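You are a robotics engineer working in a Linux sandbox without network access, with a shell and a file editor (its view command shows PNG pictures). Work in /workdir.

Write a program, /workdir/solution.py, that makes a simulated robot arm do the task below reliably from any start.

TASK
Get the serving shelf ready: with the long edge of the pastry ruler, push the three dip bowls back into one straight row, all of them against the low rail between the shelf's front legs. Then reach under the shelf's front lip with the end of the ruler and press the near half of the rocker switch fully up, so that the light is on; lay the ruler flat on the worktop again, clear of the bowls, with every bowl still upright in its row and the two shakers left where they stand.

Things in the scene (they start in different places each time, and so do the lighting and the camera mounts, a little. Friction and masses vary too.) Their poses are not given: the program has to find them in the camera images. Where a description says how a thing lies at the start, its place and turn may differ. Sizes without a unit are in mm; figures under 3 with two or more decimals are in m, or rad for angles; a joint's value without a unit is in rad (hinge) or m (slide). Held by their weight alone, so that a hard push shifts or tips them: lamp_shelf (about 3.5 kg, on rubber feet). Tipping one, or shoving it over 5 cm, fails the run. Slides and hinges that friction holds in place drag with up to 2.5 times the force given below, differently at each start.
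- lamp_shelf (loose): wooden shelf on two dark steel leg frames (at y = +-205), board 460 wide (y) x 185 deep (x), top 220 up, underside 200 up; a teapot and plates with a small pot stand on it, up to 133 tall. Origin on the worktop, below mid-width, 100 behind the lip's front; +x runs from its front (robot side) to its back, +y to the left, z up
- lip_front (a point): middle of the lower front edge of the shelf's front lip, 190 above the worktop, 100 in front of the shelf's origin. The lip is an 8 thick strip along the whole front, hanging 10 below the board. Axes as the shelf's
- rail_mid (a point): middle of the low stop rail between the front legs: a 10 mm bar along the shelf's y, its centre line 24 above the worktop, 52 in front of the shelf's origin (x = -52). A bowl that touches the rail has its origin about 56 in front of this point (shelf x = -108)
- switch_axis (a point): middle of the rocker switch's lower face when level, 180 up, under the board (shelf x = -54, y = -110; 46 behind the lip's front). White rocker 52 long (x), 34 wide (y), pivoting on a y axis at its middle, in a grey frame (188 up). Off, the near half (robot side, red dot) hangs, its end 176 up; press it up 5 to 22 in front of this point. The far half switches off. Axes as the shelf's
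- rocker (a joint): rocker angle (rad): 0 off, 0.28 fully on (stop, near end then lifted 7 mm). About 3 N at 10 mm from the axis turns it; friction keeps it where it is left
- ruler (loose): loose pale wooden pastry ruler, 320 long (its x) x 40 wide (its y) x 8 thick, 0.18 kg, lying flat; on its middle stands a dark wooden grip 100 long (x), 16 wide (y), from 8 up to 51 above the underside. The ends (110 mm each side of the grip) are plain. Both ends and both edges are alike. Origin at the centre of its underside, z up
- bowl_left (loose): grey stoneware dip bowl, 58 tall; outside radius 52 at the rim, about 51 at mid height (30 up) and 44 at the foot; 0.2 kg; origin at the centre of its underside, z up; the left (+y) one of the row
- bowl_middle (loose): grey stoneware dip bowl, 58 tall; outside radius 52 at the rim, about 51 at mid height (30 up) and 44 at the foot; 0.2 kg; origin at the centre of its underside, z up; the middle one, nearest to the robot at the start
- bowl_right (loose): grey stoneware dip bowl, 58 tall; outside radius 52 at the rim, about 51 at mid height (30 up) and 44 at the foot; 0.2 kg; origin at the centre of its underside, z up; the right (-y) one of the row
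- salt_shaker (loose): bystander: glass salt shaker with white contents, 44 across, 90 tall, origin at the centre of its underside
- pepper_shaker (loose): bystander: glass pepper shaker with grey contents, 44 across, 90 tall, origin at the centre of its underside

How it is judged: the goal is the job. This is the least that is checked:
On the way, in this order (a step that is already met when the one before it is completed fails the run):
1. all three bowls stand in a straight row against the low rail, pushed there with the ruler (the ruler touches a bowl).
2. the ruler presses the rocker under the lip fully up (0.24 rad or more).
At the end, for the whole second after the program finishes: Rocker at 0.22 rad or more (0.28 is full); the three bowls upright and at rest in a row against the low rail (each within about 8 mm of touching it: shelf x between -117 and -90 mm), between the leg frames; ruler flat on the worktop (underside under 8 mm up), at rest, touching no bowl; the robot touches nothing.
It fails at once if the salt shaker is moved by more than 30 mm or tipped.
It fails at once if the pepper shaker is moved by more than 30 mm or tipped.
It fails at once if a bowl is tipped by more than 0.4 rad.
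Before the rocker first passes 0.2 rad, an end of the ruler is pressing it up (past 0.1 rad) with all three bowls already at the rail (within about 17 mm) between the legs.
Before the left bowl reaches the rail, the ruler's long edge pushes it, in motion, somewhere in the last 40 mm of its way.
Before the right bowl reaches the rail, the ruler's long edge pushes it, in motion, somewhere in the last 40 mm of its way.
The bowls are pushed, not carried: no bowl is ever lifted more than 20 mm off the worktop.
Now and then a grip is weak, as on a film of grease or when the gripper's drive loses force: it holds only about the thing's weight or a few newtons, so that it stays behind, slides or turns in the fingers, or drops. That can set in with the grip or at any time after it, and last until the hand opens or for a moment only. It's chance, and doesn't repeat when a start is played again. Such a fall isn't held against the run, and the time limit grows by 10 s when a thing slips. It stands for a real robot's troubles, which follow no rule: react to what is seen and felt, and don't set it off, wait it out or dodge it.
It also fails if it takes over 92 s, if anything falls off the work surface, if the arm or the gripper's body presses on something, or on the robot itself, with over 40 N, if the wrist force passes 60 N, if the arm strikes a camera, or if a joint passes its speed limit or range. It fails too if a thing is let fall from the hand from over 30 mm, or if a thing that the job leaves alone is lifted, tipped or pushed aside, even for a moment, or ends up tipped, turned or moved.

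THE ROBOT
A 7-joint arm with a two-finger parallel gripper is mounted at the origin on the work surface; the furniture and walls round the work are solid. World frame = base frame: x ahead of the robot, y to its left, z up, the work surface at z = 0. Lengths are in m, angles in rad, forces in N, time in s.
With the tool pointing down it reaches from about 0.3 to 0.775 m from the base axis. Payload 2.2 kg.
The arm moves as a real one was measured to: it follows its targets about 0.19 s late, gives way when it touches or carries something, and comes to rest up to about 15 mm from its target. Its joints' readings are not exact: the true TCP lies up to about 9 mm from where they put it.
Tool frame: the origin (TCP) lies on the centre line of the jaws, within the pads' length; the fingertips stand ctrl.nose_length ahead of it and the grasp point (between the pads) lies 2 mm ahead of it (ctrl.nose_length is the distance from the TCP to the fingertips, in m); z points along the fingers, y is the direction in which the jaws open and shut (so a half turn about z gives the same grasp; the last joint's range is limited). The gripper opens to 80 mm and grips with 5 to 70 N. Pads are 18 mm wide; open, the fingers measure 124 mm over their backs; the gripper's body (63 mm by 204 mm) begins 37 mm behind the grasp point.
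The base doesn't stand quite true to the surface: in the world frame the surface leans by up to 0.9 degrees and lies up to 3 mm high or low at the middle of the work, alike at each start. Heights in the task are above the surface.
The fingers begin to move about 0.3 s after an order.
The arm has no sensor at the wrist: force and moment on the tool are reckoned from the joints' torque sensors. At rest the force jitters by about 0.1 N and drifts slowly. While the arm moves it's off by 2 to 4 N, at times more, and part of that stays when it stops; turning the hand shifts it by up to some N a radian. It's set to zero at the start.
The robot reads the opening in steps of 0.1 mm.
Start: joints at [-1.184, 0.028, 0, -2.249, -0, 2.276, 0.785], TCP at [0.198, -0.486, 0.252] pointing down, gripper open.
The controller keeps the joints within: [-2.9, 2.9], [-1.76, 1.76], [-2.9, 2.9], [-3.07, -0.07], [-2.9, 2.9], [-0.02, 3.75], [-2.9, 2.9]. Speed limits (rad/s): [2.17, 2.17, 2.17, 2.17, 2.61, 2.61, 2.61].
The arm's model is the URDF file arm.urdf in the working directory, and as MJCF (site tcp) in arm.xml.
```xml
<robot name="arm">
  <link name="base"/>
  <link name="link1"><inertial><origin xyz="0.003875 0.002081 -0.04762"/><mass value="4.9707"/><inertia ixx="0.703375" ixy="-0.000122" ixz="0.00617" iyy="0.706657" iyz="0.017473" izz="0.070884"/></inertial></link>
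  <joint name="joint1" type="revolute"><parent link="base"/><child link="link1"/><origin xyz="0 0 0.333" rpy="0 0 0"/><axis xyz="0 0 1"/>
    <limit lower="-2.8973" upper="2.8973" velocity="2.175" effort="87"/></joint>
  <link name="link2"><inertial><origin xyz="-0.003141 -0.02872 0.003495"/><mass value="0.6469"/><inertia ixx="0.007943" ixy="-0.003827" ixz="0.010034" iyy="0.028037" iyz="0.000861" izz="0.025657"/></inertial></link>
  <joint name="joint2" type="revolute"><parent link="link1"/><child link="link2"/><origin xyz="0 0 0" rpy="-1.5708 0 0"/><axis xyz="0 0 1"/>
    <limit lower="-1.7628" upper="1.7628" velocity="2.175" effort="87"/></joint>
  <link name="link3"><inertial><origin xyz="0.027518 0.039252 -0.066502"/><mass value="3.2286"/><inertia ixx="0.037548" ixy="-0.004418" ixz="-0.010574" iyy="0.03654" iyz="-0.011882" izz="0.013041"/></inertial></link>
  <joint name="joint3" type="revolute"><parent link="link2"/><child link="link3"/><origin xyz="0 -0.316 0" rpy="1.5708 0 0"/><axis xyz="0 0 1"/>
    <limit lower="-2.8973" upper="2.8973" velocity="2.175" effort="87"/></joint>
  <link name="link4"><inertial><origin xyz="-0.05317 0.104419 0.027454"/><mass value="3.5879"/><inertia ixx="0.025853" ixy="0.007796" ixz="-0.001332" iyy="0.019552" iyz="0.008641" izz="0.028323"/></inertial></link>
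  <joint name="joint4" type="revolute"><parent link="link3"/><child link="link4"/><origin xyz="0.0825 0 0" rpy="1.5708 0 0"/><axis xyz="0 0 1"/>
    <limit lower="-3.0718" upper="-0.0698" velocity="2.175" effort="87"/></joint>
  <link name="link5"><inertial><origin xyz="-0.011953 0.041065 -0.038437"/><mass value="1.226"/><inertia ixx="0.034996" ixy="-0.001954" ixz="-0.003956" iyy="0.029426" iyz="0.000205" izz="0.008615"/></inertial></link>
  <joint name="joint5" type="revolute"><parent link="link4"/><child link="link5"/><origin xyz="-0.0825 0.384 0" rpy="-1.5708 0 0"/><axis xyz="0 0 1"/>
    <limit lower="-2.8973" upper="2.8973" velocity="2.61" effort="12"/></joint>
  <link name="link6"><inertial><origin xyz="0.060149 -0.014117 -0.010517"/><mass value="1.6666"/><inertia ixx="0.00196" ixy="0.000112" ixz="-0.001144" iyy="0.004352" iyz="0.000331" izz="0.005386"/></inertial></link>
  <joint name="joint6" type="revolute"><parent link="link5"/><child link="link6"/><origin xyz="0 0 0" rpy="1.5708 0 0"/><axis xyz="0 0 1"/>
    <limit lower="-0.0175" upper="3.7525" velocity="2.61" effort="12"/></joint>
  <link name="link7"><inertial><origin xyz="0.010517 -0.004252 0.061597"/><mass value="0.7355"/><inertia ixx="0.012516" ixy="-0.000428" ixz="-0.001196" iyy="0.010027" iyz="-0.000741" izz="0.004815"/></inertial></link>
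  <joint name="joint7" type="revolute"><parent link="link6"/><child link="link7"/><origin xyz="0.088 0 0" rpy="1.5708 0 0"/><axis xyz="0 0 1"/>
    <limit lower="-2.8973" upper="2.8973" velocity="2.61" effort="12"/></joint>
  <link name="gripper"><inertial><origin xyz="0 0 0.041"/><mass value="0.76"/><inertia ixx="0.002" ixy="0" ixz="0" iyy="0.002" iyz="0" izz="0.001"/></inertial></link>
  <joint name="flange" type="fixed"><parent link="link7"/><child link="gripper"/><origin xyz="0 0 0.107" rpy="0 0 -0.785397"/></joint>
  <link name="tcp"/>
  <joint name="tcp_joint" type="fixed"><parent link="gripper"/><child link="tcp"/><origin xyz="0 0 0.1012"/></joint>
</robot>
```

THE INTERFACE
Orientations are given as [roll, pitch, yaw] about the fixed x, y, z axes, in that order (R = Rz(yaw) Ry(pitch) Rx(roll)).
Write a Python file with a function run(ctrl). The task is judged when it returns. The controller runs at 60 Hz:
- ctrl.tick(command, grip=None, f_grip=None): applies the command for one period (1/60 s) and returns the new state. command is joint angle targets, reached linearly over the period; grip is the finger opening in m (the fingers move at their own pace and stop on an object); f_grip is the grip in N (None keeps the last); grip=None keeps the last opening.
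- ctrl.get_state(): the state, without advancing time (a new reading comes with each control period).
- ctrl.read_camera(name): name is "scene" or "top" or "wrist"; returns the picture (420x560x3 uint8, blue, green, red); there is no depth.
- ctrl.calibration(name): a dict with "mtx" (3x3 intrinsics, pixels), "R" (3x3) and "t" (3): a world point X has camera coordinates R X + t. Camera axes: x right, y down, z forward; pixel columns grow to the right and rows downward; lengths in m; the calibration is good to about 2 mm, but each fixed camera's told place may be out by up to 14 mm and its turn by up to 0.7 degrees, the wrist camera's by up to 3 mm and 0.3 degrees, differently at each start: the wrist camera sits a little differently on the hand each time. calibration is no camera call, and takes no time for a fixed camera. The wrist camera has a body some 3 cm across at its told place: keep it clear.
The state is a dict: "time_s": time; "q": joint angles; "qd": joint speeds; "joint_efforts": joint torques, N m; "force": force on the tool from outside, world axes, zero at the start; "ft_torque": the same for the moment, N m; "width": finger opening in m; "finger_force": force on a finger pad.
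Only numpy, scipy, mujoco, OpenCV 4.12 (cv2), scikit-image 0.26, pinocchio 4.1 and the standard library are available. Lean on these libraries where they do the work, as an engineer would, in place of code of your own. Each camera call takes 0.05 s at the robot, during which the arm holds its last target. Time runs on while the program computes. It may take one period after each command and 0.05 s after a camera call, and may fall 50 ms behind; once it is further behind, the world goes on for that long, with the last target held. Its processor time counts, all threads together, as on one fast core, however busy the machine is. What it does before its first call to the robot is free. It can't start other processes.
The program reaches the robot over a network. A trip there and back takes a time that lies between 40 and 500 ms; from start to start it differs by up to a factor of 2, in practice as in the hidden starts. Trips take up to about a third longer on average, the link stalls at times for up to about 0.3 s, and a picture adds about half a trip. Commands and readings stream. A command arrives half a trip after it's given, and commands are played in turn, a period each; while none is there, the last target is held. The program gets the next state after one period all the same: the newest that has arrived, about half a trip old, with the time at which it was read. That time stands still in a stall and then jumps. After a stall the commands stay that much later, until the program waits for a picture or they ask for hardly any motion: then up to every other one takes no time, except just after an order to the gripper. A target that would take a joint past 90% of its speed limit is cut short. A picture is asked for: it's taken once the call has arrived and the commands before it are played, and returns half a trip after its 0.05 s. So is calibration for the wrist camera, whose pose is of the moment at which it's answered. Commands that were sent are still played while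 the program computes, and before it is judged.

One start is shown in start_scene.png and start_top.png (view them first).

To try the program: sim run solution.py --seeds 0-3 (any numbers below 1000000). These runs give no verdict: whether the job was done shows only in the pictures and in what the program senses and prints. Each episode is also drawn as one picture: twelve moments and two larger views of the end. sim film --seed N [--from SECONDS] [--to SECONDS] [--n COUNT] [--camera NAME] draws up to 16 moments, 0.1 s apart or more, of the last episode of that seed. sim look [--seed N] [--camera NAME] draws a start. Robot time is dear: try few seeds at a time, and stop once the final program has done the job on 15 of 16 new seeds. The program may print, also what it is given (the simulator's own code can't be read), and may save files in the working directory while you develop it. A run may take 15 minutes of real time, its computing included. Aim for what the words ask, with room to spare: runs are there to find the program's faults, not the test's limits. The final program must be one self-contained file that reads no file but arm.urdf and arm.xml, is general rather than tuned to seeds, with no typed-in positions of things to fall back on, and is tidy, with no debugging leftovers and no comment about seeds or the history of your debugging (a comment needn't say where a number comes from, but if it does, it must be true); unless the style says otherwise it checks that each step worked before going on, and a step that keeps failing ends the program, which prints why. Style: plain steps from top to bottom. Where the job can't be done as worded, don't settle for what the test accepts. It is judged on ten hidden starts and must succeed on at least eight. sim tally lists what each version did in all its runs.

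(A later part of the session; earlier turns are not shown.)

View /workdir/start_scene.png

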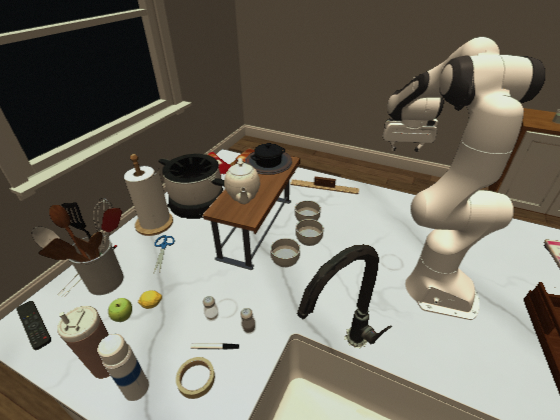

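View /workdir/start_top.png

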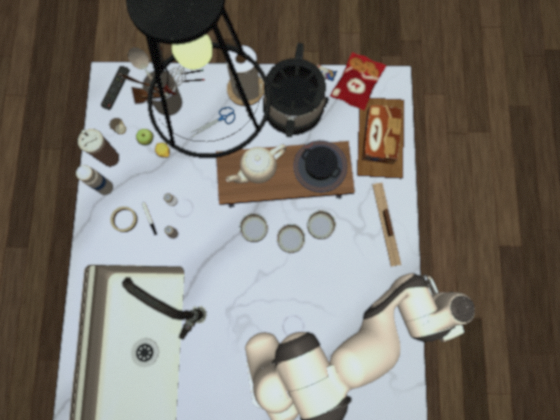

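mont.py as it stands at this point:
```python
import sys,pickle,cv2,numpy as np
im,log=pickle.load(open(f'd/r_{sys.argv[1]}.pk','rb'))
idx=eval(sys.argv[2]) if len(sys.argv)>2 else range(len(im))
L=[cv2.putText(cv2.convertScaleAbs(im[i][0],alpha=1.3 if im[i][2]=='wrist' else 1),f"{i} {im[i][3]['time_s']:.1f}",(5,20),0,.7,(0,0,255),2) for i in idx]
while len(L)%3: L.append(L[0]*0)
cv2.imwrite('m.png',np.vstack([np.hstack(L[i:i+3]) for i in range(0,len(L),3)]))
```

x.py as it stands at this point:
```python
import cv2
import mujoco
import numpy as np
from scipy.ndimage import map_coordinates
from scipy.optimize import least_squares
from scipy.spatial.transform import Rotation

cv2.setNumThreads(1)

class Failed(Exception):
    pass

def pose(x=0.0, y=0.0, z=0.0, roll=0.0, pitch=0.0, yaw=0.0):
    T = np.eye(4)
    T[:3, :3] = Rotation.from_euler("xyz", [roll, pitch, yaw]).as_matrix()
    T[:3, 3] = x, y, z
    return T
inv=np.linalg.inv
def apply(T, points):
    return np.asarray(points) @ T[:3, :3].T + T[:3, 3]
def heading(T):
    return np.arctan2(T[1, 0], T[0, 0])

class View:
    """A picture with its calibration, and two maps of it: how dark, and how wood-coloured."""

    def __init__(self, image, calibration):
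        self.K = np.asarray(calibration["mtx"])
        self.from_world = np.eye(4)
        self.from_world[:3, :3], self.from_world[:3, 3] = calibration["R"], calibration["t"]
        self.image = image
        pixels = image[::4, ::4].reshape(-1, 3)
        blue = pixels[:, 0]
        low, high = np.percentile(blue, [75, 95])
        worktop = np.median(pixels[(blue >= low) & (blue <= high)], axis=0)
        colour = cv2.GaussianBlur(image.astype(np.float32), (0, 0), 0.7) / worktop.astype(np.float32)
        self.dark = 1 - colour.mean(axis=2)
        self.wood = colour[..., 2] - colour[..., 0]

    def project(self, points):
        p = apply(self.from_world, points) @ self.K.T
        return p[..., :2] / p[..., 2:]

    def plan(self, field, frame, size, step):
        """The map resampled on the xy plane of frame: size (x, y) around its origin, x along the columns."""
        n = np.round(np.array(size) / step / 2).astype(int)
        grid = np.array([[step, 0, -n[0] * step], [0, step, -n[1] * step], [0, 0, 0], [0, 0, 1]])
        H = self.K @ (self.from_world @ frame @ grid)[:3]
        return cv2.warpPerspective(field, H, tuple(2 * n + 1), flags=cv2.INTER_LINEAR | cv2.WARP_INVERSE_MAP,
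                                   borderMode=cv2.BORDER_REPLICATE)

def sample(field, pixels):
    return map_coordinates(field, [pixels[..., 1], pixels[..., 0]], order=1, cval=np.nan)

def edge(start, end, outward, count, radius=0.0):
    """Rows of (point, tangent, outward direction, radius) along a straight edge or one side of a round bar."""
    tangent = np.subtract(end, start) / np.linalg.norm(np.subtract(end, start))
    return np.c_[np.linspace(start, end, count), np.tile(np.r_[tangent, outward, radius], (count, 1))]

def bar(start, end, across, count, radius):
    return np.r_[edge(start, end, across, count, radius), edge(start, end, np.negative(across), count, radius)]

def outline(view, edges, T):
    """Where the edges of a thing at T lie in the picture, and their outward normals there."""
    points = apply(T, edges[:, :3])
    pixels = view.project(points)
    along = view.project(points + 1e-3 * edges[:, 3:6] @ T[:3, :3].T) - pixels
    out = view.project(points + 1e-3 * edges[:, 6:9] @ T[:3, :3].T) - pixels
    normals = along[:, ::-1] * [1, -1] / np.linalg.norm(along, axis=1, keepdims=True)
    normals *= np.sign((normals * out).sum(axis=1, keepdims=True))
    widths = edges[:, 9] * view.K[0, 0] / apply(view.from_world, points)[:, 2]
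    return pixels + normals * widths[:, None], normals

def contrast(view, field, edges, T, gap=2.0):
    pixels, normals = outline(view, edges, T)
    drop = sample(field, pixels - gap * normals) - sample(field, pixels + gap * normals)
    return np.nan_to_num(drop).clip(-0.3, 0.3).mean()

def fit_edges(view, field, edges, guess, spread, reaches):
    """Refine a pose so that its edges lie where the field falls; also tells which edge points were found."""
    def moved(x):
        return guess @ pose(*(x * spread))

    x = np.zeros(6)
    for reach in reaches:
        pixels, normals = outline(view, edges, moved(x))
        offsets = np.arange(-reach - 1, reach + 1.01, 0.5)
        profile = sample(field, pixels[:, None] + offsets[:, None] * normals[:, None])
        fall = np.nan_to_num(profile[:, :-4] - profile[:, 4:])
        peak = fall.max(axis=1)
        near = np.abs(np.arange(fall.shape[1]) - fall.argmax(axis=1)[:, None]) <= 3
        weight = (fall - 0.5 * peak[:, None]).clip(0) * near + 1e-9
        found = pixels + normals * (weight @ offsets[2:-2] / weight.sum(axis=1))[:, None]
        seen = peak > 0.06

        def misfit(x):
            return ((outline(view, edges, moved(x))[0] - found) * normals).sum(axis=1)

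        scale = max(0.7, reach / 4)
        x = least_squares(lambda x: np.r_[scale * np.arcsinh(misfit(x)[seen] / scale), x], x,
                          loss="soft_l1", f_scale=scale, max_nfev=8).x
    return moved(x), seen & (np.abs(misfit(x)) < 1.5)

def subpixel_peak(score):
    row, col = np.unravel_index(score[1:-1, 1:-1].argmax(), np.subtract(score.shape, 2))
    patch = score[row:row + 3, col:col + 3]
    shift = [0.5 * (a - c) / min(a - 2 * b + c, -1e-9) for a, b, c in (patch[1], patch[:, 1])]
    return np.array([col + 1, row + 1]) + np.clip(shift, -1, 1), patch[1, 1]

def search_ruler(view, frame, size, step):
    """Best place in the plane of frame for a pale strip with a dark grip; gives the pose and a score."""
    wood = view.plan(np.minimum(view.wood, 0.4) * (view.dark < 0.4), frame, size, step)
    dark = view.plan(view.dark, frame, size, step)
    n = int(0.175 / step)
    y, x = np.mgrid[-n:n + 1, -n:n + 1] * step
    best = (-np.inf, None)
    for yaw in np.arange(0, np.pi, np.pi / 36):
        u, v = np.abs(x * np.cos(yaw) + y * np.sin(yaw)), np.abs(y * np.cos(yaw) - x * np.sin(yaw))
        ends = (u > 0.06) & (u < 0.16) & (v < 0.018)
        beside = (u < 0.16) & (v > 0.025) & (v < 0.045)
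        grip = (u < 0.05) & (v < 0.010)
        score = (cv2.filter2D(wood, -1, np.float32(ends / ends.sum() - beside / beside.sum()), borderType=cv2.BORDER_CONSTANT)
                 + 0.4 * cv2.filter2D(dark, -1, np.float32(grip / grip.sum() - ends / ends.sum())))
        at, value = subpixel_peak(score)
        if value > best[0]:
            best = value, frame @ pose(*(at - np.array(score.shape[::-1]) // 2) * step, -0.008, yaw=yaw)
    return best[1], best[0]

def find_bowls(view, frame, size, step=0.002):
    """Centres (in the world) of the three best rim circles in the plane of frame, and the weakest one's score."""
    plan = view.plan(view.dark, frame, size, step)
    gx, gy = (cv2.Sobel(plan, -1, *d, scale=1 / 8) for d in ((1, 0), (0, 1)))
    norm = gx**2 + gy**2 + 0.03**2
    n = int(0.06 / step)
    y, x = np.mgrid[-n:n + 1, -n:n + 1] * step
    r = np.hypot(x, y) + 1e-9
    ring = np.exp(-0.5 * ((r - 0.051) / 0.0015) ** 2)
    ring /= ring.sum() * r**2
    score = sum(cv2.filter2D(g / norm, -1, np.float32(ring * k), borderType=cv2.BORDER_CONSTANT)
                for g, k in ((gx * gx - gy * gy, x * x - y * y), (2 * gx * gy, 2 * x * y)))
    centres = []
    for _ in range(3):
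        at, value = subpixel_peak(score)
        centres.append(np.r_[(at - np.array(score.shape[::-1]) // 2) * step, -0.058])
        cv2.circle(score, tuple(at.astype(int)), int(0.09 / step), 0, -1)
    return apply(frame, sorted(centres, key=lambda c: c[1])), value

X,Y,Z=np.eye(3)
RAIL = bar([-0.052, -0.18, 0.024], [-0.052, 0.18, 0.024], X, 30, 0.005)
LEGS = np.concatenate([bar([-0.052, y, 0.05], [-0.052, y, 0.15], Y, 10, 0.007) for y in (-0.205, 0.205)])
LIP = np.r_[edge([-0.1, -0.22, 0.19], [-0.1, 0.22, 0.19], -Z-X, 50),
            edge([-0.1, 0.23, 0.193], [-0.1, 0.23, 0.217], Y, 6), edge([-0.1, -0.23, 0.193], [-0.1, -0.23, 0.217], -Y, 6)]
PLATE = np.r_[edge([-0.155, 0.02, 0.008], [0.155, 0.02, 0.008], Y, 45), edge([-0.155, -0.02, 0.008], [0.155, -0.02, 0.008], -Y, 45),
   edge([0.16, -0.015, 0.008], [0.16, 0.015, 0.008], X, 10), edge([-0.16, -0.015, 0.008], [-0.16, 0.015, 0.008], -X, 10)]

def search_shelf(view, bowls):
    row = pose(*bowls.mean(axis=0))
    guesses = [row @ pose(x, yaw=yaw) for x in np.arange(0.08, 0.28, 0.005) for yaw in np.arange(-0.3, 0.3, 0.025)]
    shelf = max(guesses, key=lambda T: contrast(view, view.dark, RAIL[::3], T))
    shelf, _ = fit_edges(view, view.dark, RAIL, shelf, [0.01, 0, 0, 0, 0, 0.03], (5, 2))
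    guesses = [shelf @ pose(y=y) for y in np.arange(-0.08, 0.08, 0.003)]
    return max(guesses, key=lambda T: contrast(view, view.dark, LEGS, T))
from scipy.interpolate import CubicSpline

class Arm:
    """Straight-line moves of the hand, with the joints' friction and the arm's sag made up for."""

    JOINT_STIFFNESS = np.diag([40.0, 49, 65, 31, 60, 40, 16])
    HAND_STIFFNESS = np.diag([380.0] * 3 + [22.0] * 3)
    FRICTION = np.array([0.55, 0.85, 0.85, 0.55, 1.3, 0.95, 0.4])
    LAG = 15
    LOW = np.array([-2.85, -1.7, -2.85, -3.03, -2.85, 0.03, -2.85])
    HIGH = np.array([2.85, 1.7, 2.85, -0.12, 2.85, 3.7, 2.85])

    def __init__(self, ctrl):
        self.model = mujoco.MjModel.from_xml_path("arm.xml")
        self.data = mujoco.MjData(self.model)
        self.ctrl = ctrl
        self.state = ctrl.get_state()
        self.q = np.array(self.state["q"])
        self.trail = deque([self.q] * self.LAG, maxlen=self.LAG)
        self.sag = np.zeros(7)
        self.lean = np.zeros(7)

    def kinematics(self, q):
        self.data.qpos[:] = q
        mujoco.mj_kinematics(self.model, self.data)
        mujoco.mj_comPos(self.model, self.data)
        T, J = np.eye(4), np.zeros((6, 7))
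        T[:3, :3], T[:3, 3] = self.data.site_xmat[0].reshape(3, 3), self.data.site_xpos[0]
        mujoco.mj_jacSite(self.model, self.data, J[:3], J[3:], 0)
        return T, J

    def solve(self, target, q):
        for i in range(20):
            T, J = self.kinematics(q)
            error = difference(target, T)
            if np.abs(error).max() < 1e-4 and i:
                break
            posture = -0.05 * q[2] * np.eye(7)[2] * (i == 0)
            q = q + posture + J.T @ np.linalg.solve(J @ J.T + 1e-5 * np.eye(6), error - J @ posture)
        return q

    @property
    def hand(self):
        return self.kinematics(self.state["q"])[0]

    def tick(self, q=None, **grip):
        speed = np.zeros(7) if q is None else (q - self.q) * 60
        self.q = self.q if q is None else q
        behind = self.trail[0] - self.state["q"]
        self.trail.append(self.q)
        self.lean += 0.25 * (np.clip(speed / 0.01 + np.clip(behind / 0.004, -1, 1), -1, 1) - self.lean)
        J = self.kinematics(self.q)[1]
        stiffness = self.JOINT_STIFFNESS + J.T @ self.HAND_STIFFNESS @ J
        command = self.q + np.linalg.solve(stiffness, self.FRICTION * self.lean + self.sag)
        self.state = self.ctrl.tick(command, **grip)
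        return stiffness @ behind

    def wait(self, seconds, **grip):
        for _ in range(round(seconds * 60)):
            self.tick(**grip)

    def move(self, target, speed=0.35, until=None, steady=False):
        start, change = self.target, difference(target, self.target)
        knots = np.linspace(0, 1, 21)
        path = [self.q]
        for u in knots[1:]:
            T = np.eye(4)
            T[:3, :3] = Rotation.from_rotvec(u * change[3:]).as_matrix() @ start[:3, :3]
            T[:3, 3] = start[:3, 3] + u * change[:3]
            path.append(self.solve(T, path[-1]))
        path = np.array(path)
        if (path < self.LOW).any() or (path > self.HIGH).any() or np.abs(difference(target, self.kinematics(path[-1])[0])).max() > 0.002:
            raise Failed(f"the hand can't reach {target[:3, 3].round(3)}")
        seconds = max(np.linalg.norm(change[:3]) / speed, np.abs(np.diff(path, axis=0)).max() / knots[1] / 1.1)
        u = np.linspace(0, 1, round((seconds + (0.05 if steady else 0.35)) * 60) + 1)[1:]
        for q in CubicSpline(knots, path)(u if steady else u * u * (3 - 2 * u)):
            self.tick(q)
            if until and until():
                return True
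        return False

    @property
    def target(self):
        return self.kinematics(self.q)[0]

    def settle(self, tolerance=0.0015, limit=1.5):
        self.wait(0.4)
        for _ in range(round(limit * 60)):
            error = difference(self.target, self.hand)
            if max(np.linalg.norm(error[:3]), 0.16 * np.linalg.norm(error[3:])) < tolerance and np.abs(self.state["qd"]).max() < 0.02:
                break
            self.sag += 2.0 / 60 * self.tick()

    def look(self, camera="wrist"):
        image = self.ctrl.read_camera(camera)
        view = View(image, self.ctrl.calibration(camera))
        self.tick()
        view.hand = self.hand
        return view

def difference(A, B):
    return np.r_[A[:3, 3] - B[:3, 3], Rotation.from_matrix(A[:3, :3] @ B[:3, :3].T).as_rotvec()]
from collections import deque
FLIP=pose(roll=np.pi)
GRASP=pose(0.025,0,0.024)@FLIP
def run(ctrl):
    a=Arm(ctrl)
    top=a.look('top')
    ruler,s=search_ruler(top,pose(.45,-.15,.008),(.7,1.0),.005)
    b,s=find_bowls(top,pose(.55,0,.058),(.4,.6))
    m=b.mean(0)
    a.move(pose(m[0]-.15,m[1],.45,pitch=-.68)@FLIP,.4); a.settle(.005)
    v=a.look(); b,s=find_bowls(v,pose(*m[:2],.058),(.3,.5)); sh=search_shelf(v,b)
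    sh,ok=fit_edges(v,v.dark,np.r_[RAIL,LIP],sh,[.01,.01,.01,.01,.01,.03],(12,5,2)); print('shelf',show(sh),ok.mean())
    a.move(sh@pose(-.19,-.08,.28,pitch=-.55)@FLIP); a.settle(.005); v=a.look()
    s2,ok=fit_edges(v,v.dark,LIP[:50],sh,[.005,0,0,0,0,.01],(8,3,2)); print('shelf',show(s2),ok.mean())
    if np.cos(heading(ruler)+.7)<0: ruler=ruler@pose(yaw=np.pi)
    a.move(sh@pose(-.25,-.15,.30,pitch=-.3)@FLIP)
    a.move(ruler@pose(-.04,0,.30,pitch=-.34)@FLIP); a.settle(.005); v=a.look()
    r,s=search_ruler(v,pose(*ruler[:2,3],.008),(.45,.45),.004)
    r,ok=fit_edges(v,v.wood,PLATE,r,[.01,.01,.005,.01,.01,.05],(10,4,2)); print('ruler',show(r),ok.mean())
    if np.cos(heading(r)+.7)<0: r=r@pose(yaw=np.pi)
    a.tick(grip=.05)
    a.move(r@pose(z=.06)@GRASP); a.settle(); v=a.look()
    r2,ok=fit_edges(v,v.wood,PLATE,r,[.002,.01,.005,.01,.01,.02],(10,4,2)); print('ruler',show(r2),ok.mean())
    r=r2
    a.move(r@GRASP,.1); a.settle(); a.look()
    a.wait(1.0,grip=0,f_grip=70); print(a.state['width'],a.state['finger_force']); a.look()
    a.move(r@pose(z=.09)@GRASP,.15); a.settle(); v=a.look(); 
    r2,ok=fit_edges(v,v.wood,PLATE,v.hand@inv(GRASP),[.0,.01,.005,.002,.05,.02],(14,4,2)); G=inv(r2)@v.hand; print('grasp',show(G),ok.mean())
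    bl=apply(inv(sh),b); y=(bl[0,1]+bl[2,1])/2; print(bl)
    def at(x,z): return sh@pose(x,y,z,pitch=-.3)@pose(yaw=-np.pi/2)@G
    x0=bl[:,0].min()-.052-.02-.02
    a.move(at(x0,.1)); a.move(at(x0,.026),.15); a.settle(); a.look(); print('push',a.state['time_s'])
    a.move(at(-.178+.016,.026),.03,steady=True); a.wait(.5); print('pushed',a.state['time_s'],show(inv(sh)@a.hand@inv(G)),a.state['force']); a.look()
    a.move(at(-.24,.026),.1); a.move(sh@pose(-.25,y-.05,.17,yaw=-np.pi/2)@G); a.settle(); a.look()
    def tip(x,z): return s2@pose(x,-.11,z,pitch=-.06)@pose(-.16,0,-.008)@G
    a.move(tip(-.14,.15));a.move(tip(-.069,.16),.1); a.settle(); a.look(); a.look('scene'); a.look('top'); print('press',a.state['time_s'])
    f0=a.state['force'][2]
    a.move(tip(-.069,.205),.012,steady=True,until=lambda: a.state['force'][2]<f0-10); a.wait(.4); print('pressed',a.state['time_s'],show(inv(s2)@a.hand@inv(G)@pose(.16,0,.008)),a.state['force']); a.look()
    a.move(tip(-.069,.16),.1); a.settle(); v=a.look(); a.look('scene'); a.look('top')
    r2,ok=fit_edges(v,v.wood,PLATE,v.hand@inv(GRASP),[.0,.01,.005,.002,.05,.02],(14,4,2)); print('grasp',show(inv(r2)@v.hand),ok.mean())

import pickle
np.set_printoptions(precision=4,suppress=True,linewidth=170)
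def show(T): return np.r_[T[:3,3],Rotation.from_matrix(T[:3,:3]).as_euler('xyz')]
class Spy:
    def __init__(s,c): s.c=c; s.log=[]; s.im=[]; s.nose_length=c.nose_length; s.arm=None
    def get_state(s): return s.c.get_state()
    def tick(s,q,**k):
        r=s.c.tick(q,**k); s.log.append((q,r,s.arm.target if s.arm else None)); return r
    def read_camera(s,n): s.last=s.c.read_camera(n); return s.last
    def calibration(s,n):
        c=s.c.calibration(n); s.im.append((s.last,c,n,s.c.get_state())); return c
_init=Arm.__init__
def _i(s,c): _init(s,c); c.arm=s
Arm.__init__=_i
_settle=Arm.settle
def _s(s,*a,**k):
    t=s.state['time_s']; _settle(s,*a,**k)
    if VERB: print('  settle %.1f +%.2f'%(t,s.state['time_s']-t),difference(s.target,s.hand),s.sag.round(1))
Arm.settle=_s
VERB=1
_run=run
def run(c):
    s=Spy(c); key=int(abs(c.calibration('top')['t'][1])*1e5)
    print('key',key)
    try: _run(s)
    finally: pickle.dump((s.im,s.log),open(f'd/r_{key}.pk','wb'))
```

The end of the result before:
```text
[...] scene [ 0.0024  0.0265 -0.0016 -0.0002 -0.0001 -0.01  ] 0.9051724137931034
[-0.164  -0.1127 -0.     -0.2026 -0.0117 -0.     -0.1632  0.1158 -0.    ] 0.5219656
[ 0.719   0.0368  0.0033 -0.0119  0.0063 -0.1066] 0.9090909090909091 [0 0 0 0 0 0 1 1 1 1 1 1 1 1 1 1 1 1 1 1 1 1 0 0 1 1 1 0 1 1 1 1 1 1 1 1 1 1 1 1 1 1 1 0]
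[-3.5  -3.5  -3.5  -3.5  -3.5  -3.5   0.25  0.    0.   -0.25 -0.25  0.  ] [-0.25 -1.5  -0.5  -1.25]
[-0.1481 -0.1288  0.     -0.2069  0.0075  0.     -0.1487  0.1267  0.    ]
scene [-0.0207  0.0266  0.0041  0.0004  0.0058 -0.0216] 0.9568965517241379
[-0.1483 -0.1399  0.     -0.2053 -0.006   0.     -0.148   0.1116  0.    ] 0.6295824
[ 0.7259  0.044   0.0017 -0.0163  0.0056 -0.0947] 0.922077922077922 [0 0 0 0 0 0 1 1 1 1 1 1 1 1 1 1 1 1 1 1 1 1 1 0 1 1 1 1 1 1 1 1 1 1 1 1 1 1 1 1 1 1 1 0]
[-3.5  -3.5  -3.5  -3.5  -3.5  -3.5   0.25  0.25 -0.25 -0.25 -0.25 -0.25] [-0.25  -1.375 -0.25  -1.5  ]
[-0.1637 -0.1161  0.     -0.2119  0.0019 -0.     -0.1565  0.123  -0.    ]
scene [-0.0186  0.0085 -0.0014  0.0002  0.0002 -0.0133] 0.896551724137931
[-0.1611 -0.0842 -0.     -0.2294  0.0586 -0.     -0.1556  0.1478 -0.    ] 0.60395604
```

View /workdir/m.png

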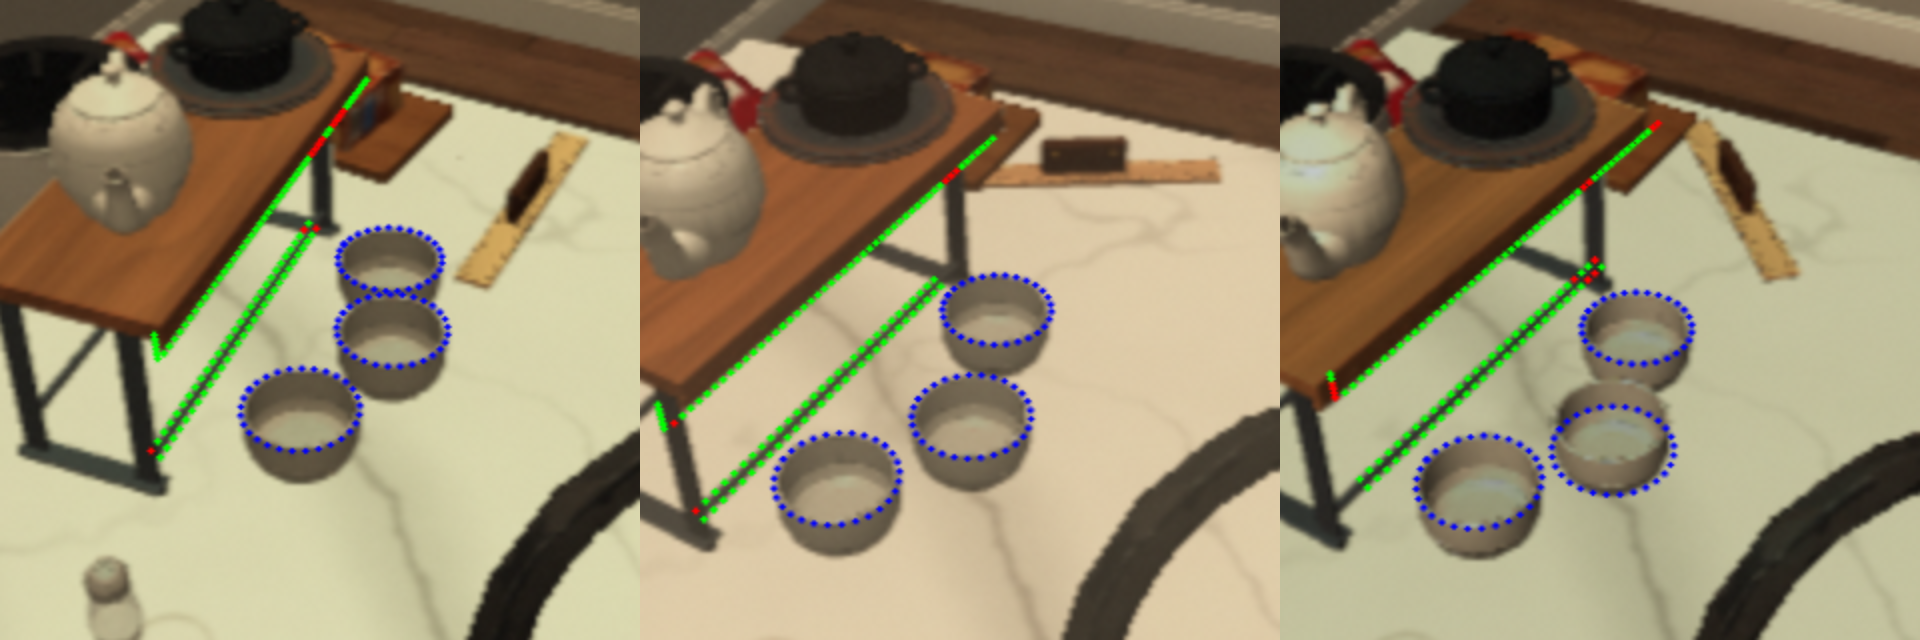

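```bash
cd /workdir; cat > solution.py <<'E'
"""Push three bowls against the shelf's rail with the ruler, switch the shelf's light on, lay the ruler down.

Poses are 4x4 matrices in the world frame unless said otherwise. The steps are at the end, below run().
"""
from collections import deque

import cv2
import mujoco
import numpy as np
from numpy.linalg import inv, norm
from scipy.interpolate import CubicSpline
from scipy.ndimage import map_coordinates
from scipy.optimize import least_squares
from scipy.spatial.transform import Rotation

cv2.setNumThreads(1)


class Failed(Exception):
    """The job can't go on."""


class Slipped(Exception):
    """The ruler is no longer held as it was gripped."""


# ---------------------------------------------------------------- geometry

X, Y, Z = np.eye(3)
DARK, WOOD = 0, 1


def pose(x=0.0, y=0.0, z=0.0, roll=0.0, pitch=0.0, yaw=0.0):
    T = np.eye(4)
    T[:3, :3] = Rotation.from_euler("xyz", [roll, pitch, yaw]).as_matrix()
    T[:3, 3] = x, y, z
    return T


def apply(T, points):
    return np.asarray(points) @ T[:3, :3].T + T[:3, 3]


def difference(A, B):
    """Shift and rotation vector that lead from pose B to pose A."""
    return np.r_[A[:3, 3] - B[:3, 3], Rotation.from_matrix(A[:3, :3] @ B[:3, :3].T).as_rotvec()]


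def raised(T, height):
    return pose(z=height) @ T


def edge(start, end, outward, count, shade=DARK, radius=0.0):
    """Rows of (point, tangent, outward direction, radius, shade) along an edge or one side of a round bar."""
    tangent = np.subtract(end, start) / norm(np.subtract(end, start))
    return np.c_[np.linspace(start, end, count), np.tile(np.r_[tangent, outward, radius, shade], (count, 1))]


def both_sides(make):
    return np.r_[make(1), make(-1)]


# Outlines of the shelf and the ruler in their own frames.
RAIL = both_sides(lambda s: edge([-0.052, -0.18, 0.024], [-0.052, 0.18, 0.024], s * X, 30, radius=0.005))
LEGS = both_sides(lambda s: np.r_[
    edge([-0.062, s * 0.208, 0.045], [-0.062, s * 0.208, 0.085], s * Y - 2 * X, 8),
    edge([-0.042, s * 0.202, 0.045], [-0.042, s * 0.202, 0.085], 2 * X - s * Y, 8)])
LIP = edge([-0.1, -0.22, 0.19], [-0.1, 0.22, 0.19], -X - Z, 50)
LIP_ENDS = both_sides(lambda s: edge([-0.1, s * 0.23, 0.193], [-0.1, s * 0.23, 0.213], s * Y, 6))
PLATE = both_sides(lambda s: np.r_[
    edge([-0.155, s * 0.02, 0.008], [0.155, s * 0.02, 0.008], s * Y, 45, WOOD),
    edge([s * 0.16, -0.015, 0.008], [s * 0.16, 0.015, 0.008], s * X, 10, WOOD)])
GRIP_FOOT = edge([0.049, -0.004, 0.008], [0.049, 0.004, 0.008], X, 8)
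PLATE_NEAR_HAND = np.r_[both_sides(lambda s: edge([0.036, s * 0.02, 0.008], [0.106, s * 0.02, 0.008], s * Y, 22, WOOD)),
                        GRIP_FOOT]

BOWL_RADIUS, BOWL_HEIGHT = 0.052, 0.058
ROW_X = -0.108                          # shelf x of a bowl that touches the rail
PRESS_X, PRESS_Y = -0.069, -0.110       # shelf place to press, 15 mm in front of the rocker's axis
RULER_TIP = pose(0.16, 0, 0.008)        # upper edge of the end on the camera's side
DOWN = pose(roll=np.pi)                 # fingers down, the camera on the +x side
GRASP = pose(0.025, 0, 0.032) @ DOWN    # the hand in the ruler's frame; off centre, to shorten the lever to the tip
ACROSS = pose(yaw=np.pi / 2)            # turns the ruler's long edge towards the rail


# ---------------------------------------------------------------- vision

class View:
    """A calibrated picture as two maps, relative to the worktop's colour: how dark, and how wood-coloured."""

    def __init__(self, image, calibration):
        self.image = image
        self.K = np.asarray(calibration["mtx"])
        self.from_world = np.eye(4)
        self.from_world[:3, :3], self.from_world[:3, 3] = calibration["R"], calibration["t"]
        pixels = image[::4, ::4].reshape(-1, 3)
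        low, high = np.percentile(pixels[:, 0], [75, 95])
        worktop = np.median(pixels[(pixels[:, 0] >= low) & (pixels[:, 0] <= high)], axis=0)
        colour = cv2.GaussianBlur(np.float32(image), (0, 0), 0.7) / np.float32(worktop)
        self.maps = np.array([1 - colour.mean(axis=2), colour[..., 2] - colour[..., 0]])

    def project(self, points):
        p = apply(self.from_world, points) @ self.K.T
        return p[..., :2] / p[..., 2:]

    def sample(self, shade, pixels):
        where = np.broadcast_arrays(shade, pixels[..., 1], pixels[..., 0])
        return map_coordinates(self.maps, where, order=1, cval=np.nan)

    def plan(self, picture, frame, size, step):
        """Resample onto the xy plane of frame, over size (x, y) about its origin; x runs along the rows."""
        n = np.round(np.divide(size, 2 * step)).astype(int)
        grid = np.array([[step, 0, -n[0] * step], [0, step, -n[1] * step], [0, 0, 0], [0, 0, 1]])
        return cv2.warpPerspective(picture, self.K @ (self.from_world @ frame @ grid)[:3], tuple(2 * n + 1),
                                   flags=cv2.INTER_LINEAR | cv2.WARP_INVERSE_MAP)

    def outline(self, edges, T):
        """Where the edges of a thing at pose T lie in the picture, and their outward normals there."""
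        points = apply(T, edges[:, :3])
        pixels = self.project(points)
        along = self.project(points + 1e-3 * edges[:, 3:6] @ T[:3, :3].T) - pixels
        outward = self.project(points + 1e-3 * edges[:, 6:9] @ T[:3, :3].T) - pixels
        normals = along[:, ::-1] * [1, -1] / norm(along, axis=1, keepdims=True)
        normals *= np.sign((normals * outward).sum(axis=1, keepdims=True))
        radii = edges[:, 9] * self.K[0, 0] / apply(self.from_world, points)[:, 2]
        return pixels + normals * radii[:, None], normals


def contrast(view, edges, T):
    """How well the edges of a thing at pose T show in the picture."""
    pixels, normals = view.outline(edges, T)
    fall = view.sample(edges[:, 10], pixels - 2 * normals) - view.sample(edges[:, 10], pixels + 2 * normals)
    return np.nan_to_num(fall).clip(-0.3, 0.3).mean()


def fit_edges(view, edges, guess, spread, reaches):
    """Refine a pose on the picture's edges; also returns which edge points agree with it.

    spread: how far each of x, y, z, roll, pitch, yaw may be off. reaches: search distance of each round, in pixels.
    """
    def moved(x):
        return guess @ pose(*(x * spread))

    def misfit(x):
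        return ((view.outline(edges, moved(x))[0] - found) * normals).sum(axis=1)

    x = np.zeros(6)
    for reach in reaches:
        pixels, normals = view.outline(edges, moved(x))
        offsets = np.arange(-reach - 1, reach + 1.01, 0.5)
        profile = view.sample(edges[:, 10:], pixels[:, None] + offsets[:, None] * normals[:, None])
        fall = np.nan_to_num(profile[:, :-4] - profile[:, 4:])
        near_peak = np.abs(np.arange(fall.shape[1]) - fall.argmax(axis=1)[:, None]) <= 3
        weight = (fall - 0.5 * fall.max(axis=1, keepdims=True)).clip(0) * near_peak + 1e-9
        found = pixels + normals * (weight @ offsets[2:-2] / weight.sum(axis=1))[:, None]
        seen = fall.max(axis=1) > 0.06
        scale = max(0.7, reach / 4)
        x = least_squares(lambda x: np.r_[scale * np.arcsinh(misfit(x)[seen] / scale), x], x,
                          loss="soft_l1", f_scale=scale, max_nfev=8).x
    return moved(x), seen & (np.abs(misfit(x)) < 1.5)


def peak(score):
    """Place (column, row) of the highest score, to a fraction of a pixel, and that score."""
    row, col = np.unravel_index(score[1:-1, 1:-1].argmax(), np.subtract(score.shape, 2))
    patch = score[row:row + 3, col:col + 3]
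    shift = [0.5 * (a - c) / min(a - 2 * b + c, -1e-9) for a, b, c in (patch[1], patch[:, 1])]
    return np.array([col + 1, row + 1]) + np.clip(shift, -1, 1), patch[1, 1]


def correlate(picture, kernel):
    return cv2.filter2D(picture, -1, np.float32(kernel), borderType=cv2.BORDER_CONSTANT)


def search_ruler(view, frame, size, step=0.005):
    """Score and pose of the best pale strip with a dark grip lying on the xy plane of frame."""
    top = frame @ pose(z=0.008)
    pale = view.plan(np.minimum(view.maps[WOOD], 0.4) * (view.maps[DARK] < 0.4), top, size, step)
    dark = view.plan(view.maps[DARK], top, size, step)
    n = int(0.175 / step)
    y, x = np.mgrid[-n:n + 1, -n:n + 1] * step
    candidates = []
    for yaw in np.arange(0, np.pi, np.pi / 36):
        u, v = np.abs(x * np.cos(yaw) + y * np.sin(yaw)), np.abs(y * np.cos(yaw) - x * np.sin(yaw))
        ends, beside, grip = (area / area.sum() for area in (
            (u > 0.06) & (u < 0.16) & (v < 0.018), (u < 0.16) & (v > 0.025) & (v < 0.045), (u < 0.05) & (v < 0.01)))
        at, score = peak(correlate(pale, ends - beside) + 0.4 * correlate(dark, grip - ends))
        candidates.append((score, frame @ pose(*(at - np.array(pale.shape[::-1]) // 2) * step, yaw=yaw)))
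    return max(candidates, key=lambda c: c[0])


def find_bowls(view, frame, size, step=0.002):
    """Origins of the three bowls that stand on the xy plane of frame, right to left, found by their rims."""
    plan = view.plan(view.maps[DARK], frame @ pose(z=BOWL_HEIGHT), size, step)
    gx, gy = (cv2.Sobel(plan, -1, *order, scale=1 / 8) for order in ((1, 0), (0, 1)))
    strength = gx**2 + gy**2 + 0.03**2
    n = int(0.06 / step)
    y, x = np.mgrid[-n:n + 1, -n:n + 1] * step
    r = np.hypot(x, y) + 1e-9
    ring = np.exp(-0.5 * ((r - 0.051) / 0.0015) ** 2)
    ring /= ring.sum() * r**2
    # Edges score by how nearly their gradient lies along the radius, whichever side is the brighter.
    radial = (correlate((gx**2 - gy**2) / strength, ring * (x**2 - y**2))
              + correlate(2 * gx * gy / strength, ring * 2 * x * y))
    bowls = []
    for _ in range(3):
        at, score = peak(radial)
        if score < 0.25:
            raise Failed("three upright bowls are not to be seen in front of the shelf")
        bowls.append(np.r_[(at - np.array(radial.shape[::-1]) // 2) * step, 0])
        cv2.circle(radial, tuple(at.astype(int)), int(0.09 / step), 0, -1)
    return apply(frame, sorted(bowls, key=lambda bowl: bowl[1]))


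def find_shelf(view, bowls):
    """Look for the rail behind the bowls and for the legs along it, then fit the shelf's whole front."""
    guesses = [pose(*bowls.mean(axis=0) + x * X, yaw=yaw)
               for x in np.arange(0.10, 0.26, 0.005) for yaw in np.arange(-0.3, 0.3, 0.025)]
    shelf = max(guesses, key=lambda T: contrast(view, RAIL[::3], T))
    shelf, _ = fit_edges(view, RAIL, shelf, [0.01, 0, 0, 0, 0, 0.03], (5, 2))
    shelf = max((shelf @ pose(y=y) for y in np.arange(-0.08, 0.08, 0.003)), key=lambda T: contrast(view, LEGS, T))
    shelf, agree = fit_edges(view, np.r_[RAIL, LEGS, LIP, LIP_ENDS], shelf, [0.01] * 5 + [0.03], (12, 5, 2, 2))
    if agree.mean() < 0.7:
        raise Failed("the shelf is not to be seen behind the bowls")
    return shelf


# ---------------------------------------------------------------- the arm

class Arm:
    """Straight moves of the hand, with the joints' friction and the arm's sag made up for."""

    # The arm's give and its friction (N m), after a fit to recorded moves; the friction is set somewhat low.
    JOINT_STIFFNESS = np.diag([40.0, 49, 65, 31, 60, 40, 16])
    HAND_STIFFNESS = np.diag([380.0] * 3 + [22.0] * 3)
    FRICTION = np.array([0.55, 0.85, 0.85, 0.55, 1.3, 0.95, 0.4])
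    LAG = 15  # periods by which the readings trail the targets
    LOWEST = np.array([-2.85, -1.7, -2.85, -3.03, -2.85, 0.03, -2.85])
    HIGHEST = np.array([2.85, 1.7, 2.85, -0.12, 2.85, 3.7, 2.85])

    def __init__(self, ctrl):
        self.model = mujoco.MjModel.from_xml_path("arm.xml")
        self.data = mujoco.MjData(self.model)
        self.ctrl = ctrl
        self.state = ctrl.get_state()
        self.q = np.array(self.state["q"])
        self.trail = deque([self.q] * self.LAG, maxlen=self.LAG)
        self.forces = deque([self.state["force"]], maxlen=6)
        self.direction = np.zeros(7)
        self.sag = np.zeros(7)
        self.grasp = None  # the hand in the ruler's frame, while the ruler is held

    def kinematics(self, q):
        self.data.qpos[:] = q
        mujoco.mj_kinematics(self.model, self.data)
        mujoco.mj_comPos(self.model, self.data)
        T, J = np.eye(4), np.zeros((6, 7))
        T[:3, :3], T[:3, 3] = self.data.site_xmat[0].reshape(3, 3), self.data.site_xpos[0]
        mujoco.mj_jacSite(self.model, self.data, J[:3], J[3:], 0)
        return T, J

    def solve(self, target, q):
        """Joint angles near q for a hand pose; the spare freedom straightens joints 3 and 5."""
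        posture = -0.15 * q * [0, 0, 1, 0, 1, 0, 0]
        for _ in range(30):
            T, J = self.kinematics(q)
            error = difference(target, T)
            if norm(error) < 1e-4 and not posture.any():
                break
            q = q + posture + J.T @ np.linalg.solve(J @ J.T + 1e-5 * np.eye(6), error - J @ posture)
            posture = np.zeros(7)
        if norm(error) > 1e-3 or (q < self.LOWEST).any() or (q > self.HIGHEST).any():
            raise Failed(f"the hand can't reach {target[:3, 3].round(3)}")
        return q

    @property
    def hand(self):
        return self.kinematics(self.state["q"])[0]

    @property
    def target(self):
        return self.kinematics(self.q)[0]

    @property
    def force(self):
        return np.mean(self.forces, axis=0)

    def tick(self, q=None, **grip):
        """One period towards joint angles q. Returns the torque that the arm's lag amounts to."""
        q = self.q if q is None else q
        behind = self.trail[0] - self.state["q"]
        wanted = np.clip((q - self.q) * 60 / 0.01 + np.clip(behind / 0.004, -1, 1), -1, 1)
        self.direction += 0.25 * (wanted - self.direction)
        self.q = q
        self.trail.append(q)
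        J = self.kinematics(q)[1]
        stiffness = self.JOINT_STIFFNESS + J.T @ self.HAND_STIFFNESS @ J
        self.state = self.ctrl.tick(q + np.linalg.solve(stiffness, self.FRICTION * self.direction + self.sag), **grip)
        self.forces.append(self.state["force"])
        if self.grasp is not None and not self.gripping():
            raise Slipped("the fingers have lost their hold")
        return stiffness @ behind

    def gripping(self):
        return 0.012 < self.state["width"] < 0.019 and self.state["finger_force"] > 30

    def wait(self, seconds, **grip):
        for _ in range(round(seconds * 60)):
            self.tick(**grip)

    def move(self, target, speed=0.35, until=None):
        """Move the hand in a straight line. With until, go at an even pace, and stop and return True once it holds."""
        start, change = self.target, difference(target, self.target)
        knots = np.linspace(0, 1, 21)
        path = [self.q]
        for u in knots[1:]:
            T = np.eye(4)
            T[:3, :3] = Rotation.from_rotvec(u * change[3:]).as_matrix() @ start[:3, :3]
            T[:3, 3] = start[:3, 3] + u * change[:3]
            path.append(self.solve(T, path[-1]))
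        seconds = max(norm(change[:3]) / speed, np.abs(np.diff(path, axis=0)).max() / knots[1] / 1.1)
        u = np.linspace(0, 1, round((seconds + (0.05 if until else 0.35)) * 60) + 1)[1:]
        for q in CubicSpline(knots, path)(u if until else u * u * (3 - 2 * u)):
            self.tick(q)
            if until and until():
                return True
            if norm(self.force) > 30:
                raise Failed("the arm has run into something")
        return False

    def carry(self, ruler, speed=0.3, until=None):
        """Move the held ruler to a pose."""
        return self.move(ruler @ self.grasp, speed, until)

    def settle(self, tolerance=0.0015):
        """Wait until the hand rests on its target, learning the sag meanwhile."""
        self.wait(0.4)
        for _ in range(90):
            error = difference(self.target, self.hand)
            if max(norm(error[:3]), 0.16 * norm(error[3:])) < tolerance and np.abs(self.state["qd"]).max() < 0.02:
                break
            self.sag += 2.0 / 60 * self.tick()

    def look(self, camera="wrist"):
        view = View(self.ctrl.read_camera(camera), self.ctrl.calibration(camera))
        self.tick()
        return view


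# ---------------------------------------------------------------- the job

def run(ctrl):
    arm = Arm(ctrl)
    shelf, bowls, ruler = survey(arm)
    pick_up_ruler(arm, ruler)
    push_bowls(arm, shelf, bowls)
    press_switch(arm, shelf)
    lay_down(arm, parking_place(shelf, ROW_X))


def survey(arm):
    """Find the shelf, the bowls (in the shelf's frame) and, roughly, the ruler."""
    before = arm.look("top")
    row = find_bowls(before, pose(0.52, 0.05), (0.36, 0.66)).mean(axis=0)

    arm.move(pose(row[0] - 0.15, row[1], 0.45, pitch=-0.68) @ DOWN, speed=0.45)
    arm.settle(0.006)
    view = arm.look()
    shelf = find_shelf(view, find_bowls(view, pose(*row), (0.3, 0.5)))
    bowls = apply(inv(shelf), find_bowls(view, shelf @ pose(-0.18), (0.28, 0.5)))

    # The arm may hide the ruler from the top camera in one of its two places.
    _, ruler = max((search_ruler(top, pose(0.45, -0.15), (0.7, 1.0)) for top in (before, arm.look("top"))),
                   key=lambda found: found[0])

    # The press leaves little play in x, so the lip is measured again from just above the switch.
    arm.move(shelf @ pose(-0.16, PRESS_Y, 0.29, pitch=-0.45) @ DOWN)
    arm.settle(0.006)
    print('shelf',show(shelf))
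    shelf, agree = fit_edges(arm.look(), LIP, shelf, [0.005, 0, 0, 0, 0, 0.005], (14, 4, 2))
    print('shelf',show(shelf),agree.mean(),bowls.ravel())
    if agree.mean() < 0.35:
        raise Failed("the shelf's lip is not where it was seen before")
    arm.move(shelf @ pose(-0.25, PRESS_Y - 0.04, 0.31, pitch=-0.34) @ DOWN)
    return shelf, bowls, ruler


def facing_ahead(ruler):
    """Of the ruler's two like poses, the one whose x points away from the robot."""
    return ruler if ruler[:3, 0] @ [1, 0.15, 0] > 0 else ruler @ pose(yaw=np.pi)


def pick_up_ruler(arm, ruler):
    arm.tick(grip=0.046)
    arm.move(facing_ahead(ruler) @ pose(-0.04, 0, 0.31, pitch=-0.34) @ DOWN)
    arm.settle(0.006)
    view = arm.look()
    _, ruler = search_ruler(view, pose(*ruler[:2, 3]), (0.5, 0.5), step=0.004)
    ruler, agree = fit_edges(view, PLATE, facing_ahead(ruler), [0.01, 0.01, 0.005, 0.003, 0.01, 0.05], (10, 4, 2))
    print('ruler',show(ruler),agree.mean())
    arm.move(raised(ruler @ GRASP, 0.05))
    arm.settle(0.004)
    ruler, agree = fit_edges(arm.look(), np.r_[PLATE[PLATE[:, 0] > 0], GRIP_FOOT], ruler,
                             [0.005, 0.005, 0.004, 0, 0.001, 0.01], (12, 4, 2))
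    print('ruler',show(ruler),agree.mean())
    arm.move(ruler @ GRASP, speed=0.12)
    arm.settle(0.002)
    arm.wait(0.9, grip=0.0, f_grip=70)
    arm.grasp = GRASP
    measure_grasp(arm)
    arm.move(raised(arm.target, 0.085), speed=0.2)
    arm.wait(0.3)
    measure_grasp(arm)


def measure_grasp(arm, view=None):
    view = view or arm.look()
    ruler, agree = fit_edges(view, PLATE_NEAR_HAND, arm.hand @ inv(arm.grasp), [0.01, 0.005, 0.005, 0, 0.03, 0.01], (20, 6, 2))
    arm.grasp = inv(ruler) @ arm.hand
    print('grasp',round(arm.state['time_s'],1),show(arm.grasp),agree.mean(),agree[-8:].mean())


def parking_place(shelf, bowl_x):
    return shelf @ pose(bowl_x - 0.11, -0.08) @ ACROSS


def push_bowls(arm, shelf, bowls):
    middle = (bowls[0, 1] + bowls[2, 1]) / 2

    def edge_at(x, lean, z=0.023):
        return shelf @ pose(x - 0.02, middle, z, pitch=-lean) @ ACROSS

    start = bowls[:, 0].min() - BOWL_RADIUS - 0.018
    arm.carry(edge_at(start, 0.1, z=0.09))
    arm.carry(edge_at(start, 0.12), speed=0.2)
    arm.settle(0.003)
    measure_grasp(arm)
    rest = arm.force
    print('push',arm.state['time_s'])
    arm.carry(edge_at(ROW_X - BOWL_RADIUS + 0.014, 0.25), speed=0.035, until=lambda: (rest - arm.force) @ shelf[:3, 0] > 16)
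    arm.wait(0.6)
    print('pushed',arm.state['time_s'],show(inv(shelf)@arm.hand@inv(arm.grasp)),arm.force-rest)
    arm.look('scene')
    arm.carry(edge_at(-0.225, 0.1, z=0.035), speed=0.15)
    arm.carry(shelf @ pose(-0.245, middle + 0.03, 0.185) @ ACROSS)
    arm.settle(0.006)
    view = arm.look()
    measure_grasp(arm, view)
    seen, agree = fit_edges(view, RAIL, shelf, [0.01, 0, 0, 0, 0, 0.01], (8, 3, 2))
    print('rail',show(inv(shelf)@seen),agree.mean(), apply(inv(seen), find_bowls(view, seen @ pose(-0.14), (0.2, 0.5))).ravel())


def press_switch(arm, shelf):
    def tip_at(x, z):
        return shelf @ pose(x, PRESS_Y, z, pitch=-0.06) @ inv(RULER_TIP)

    arm.carry(tip_at(-0.14, 0.15))
    arm.carry(tip_at(PRESS_X, 0.16), speed=0.15)
    arm.settle()
    measure_grasp(arm)
    arm.look('scene')
    rest = arm.force
    print('press',arm.state['time_s'])
    arm.carry(tip_at(PRESS_X, 0.21), speed=0.014, until=lambda: rest[2] - arm.force[2] > 10)
    arm.wait(0.4)
    print('pressed',arm.state['time_s'],show(inv(shelf)@arm.hand@inv(arm.grasp)@RULER_TIP),arm.force-rest)
    measure_grasp(arm)
    arm.carry(tip_at(PRESS_X, 0.155), speed=0.1)
    arm.wait(0.3)
    measure_grasp(arm)
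    arm.look('scene')
    arm.carry(tip_at(-0.14, 0.15), speed=0.15)


def lay_down(arm, place):
    arm.carry(raised(place, 0.1))
    arm.carry(raised(place, 0.015), speed=0.2)
    arm.settle(0.003)
    rest = arm.force
    arm.carry(raised(place, -0.025), speed=0.025, until=lambda: arm.force[2] - rest[2] > 6)
    arm.wait(0.2)
    print('down',arm.state['time_s'],show(inv(place)@arm.hand@inv(arm.grasp)),arm.force-rest)
    arm.grasp = None
    arm.wait(0.9, grip=0.05)
    arm.move(raised(arm.target, 0.1), speed=0.2)
    arm.wait(0.3)
    arm.look()
E
cat solution.py hook.py > x.py; sim run x.py --seeds 0; python3 mont.py 57674 "[1,3]+list(range(7,len(im)))"
```

View /workdir/m.png

```text
seed 0: stopped at 8.43 s: the program stopped with an error, or used up its computing time (8.43 s, 0.26 s of it while the program computed)
  peaks (forces smoothed over 0.04 s; joint_speed as a share of its limit): {'wrist_N': 1.58, 'joint_speed': 0.54}
  printed:
    Traceback (most recent call last):
      File "/workdir/x.py", line 513, in run
        try: _run(s)
             ~~~~^^^
      File "/workdir/x.py", line 355, in run
        pick_up_ruler(arm, ruler)
        ~~~~~~~~~~~~~^^^^^^^^^^^^
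      File "/workdir/x.py", line 401, in pick_up_ruler
        arm.move(raised(ruler @ GRASP, 0.05))
        ~~~~~~~~^^^^^^^^^^^^^^^^^^^^^^^^^^^^^
      File "/workdir/x.py", line 320, in move
        path.append(self.solve(T, path[-1]))
                    ~~~~~~~~~~^^^^^^^^^^^^^
      File "/workdir/x.py", line 273, in solve
        raise Failed(f"the hand can't reach {target[:3, 3].round(3)}")
    program.Failed: the hand can't reach [0.169 0.249 0.287]
    key 57674
      settle 2.1 +0.93 [ 0.0007 -0.0005  0.0038 -0.0039 -0.0085  0.0008] [-0.1 -1.9 -0.1  2.5 -0.2  1.1 -0.1]
      settle 4.7 +0.45 [-0.0041  0.0016  0.0025 -0.0003 -0.0003  0.0017] [-0.  -2.1 -0.1  2.5 -0.2  1.1 -0.1]
    shelf [ 0.7207  0.0367  0.0097 -0.0111  0.0003 -0.1059]
    shelf [ 0.7176  0.037   0.0097 -0.0111  0.0003 -0.1065] 0.58 [-0.1478 -0.1273  0.     -0.2076  0.0082  0.     -0.1485  0.1271  0.    ]
      settle 7.7 +0.52 [ 0.0001 -0.0003 -0.0019 -0.001   0.0098 -0.    ] [-0.1 -1.9 -0.1  2.4 -0.   1.  -0.2]
    ruler [ 0.1507  0.1368  0.      0.      0.     -0.7854] 0.0
seed 0 drawn, picture: /workdir/pics/film_9_0.png
1 run
```

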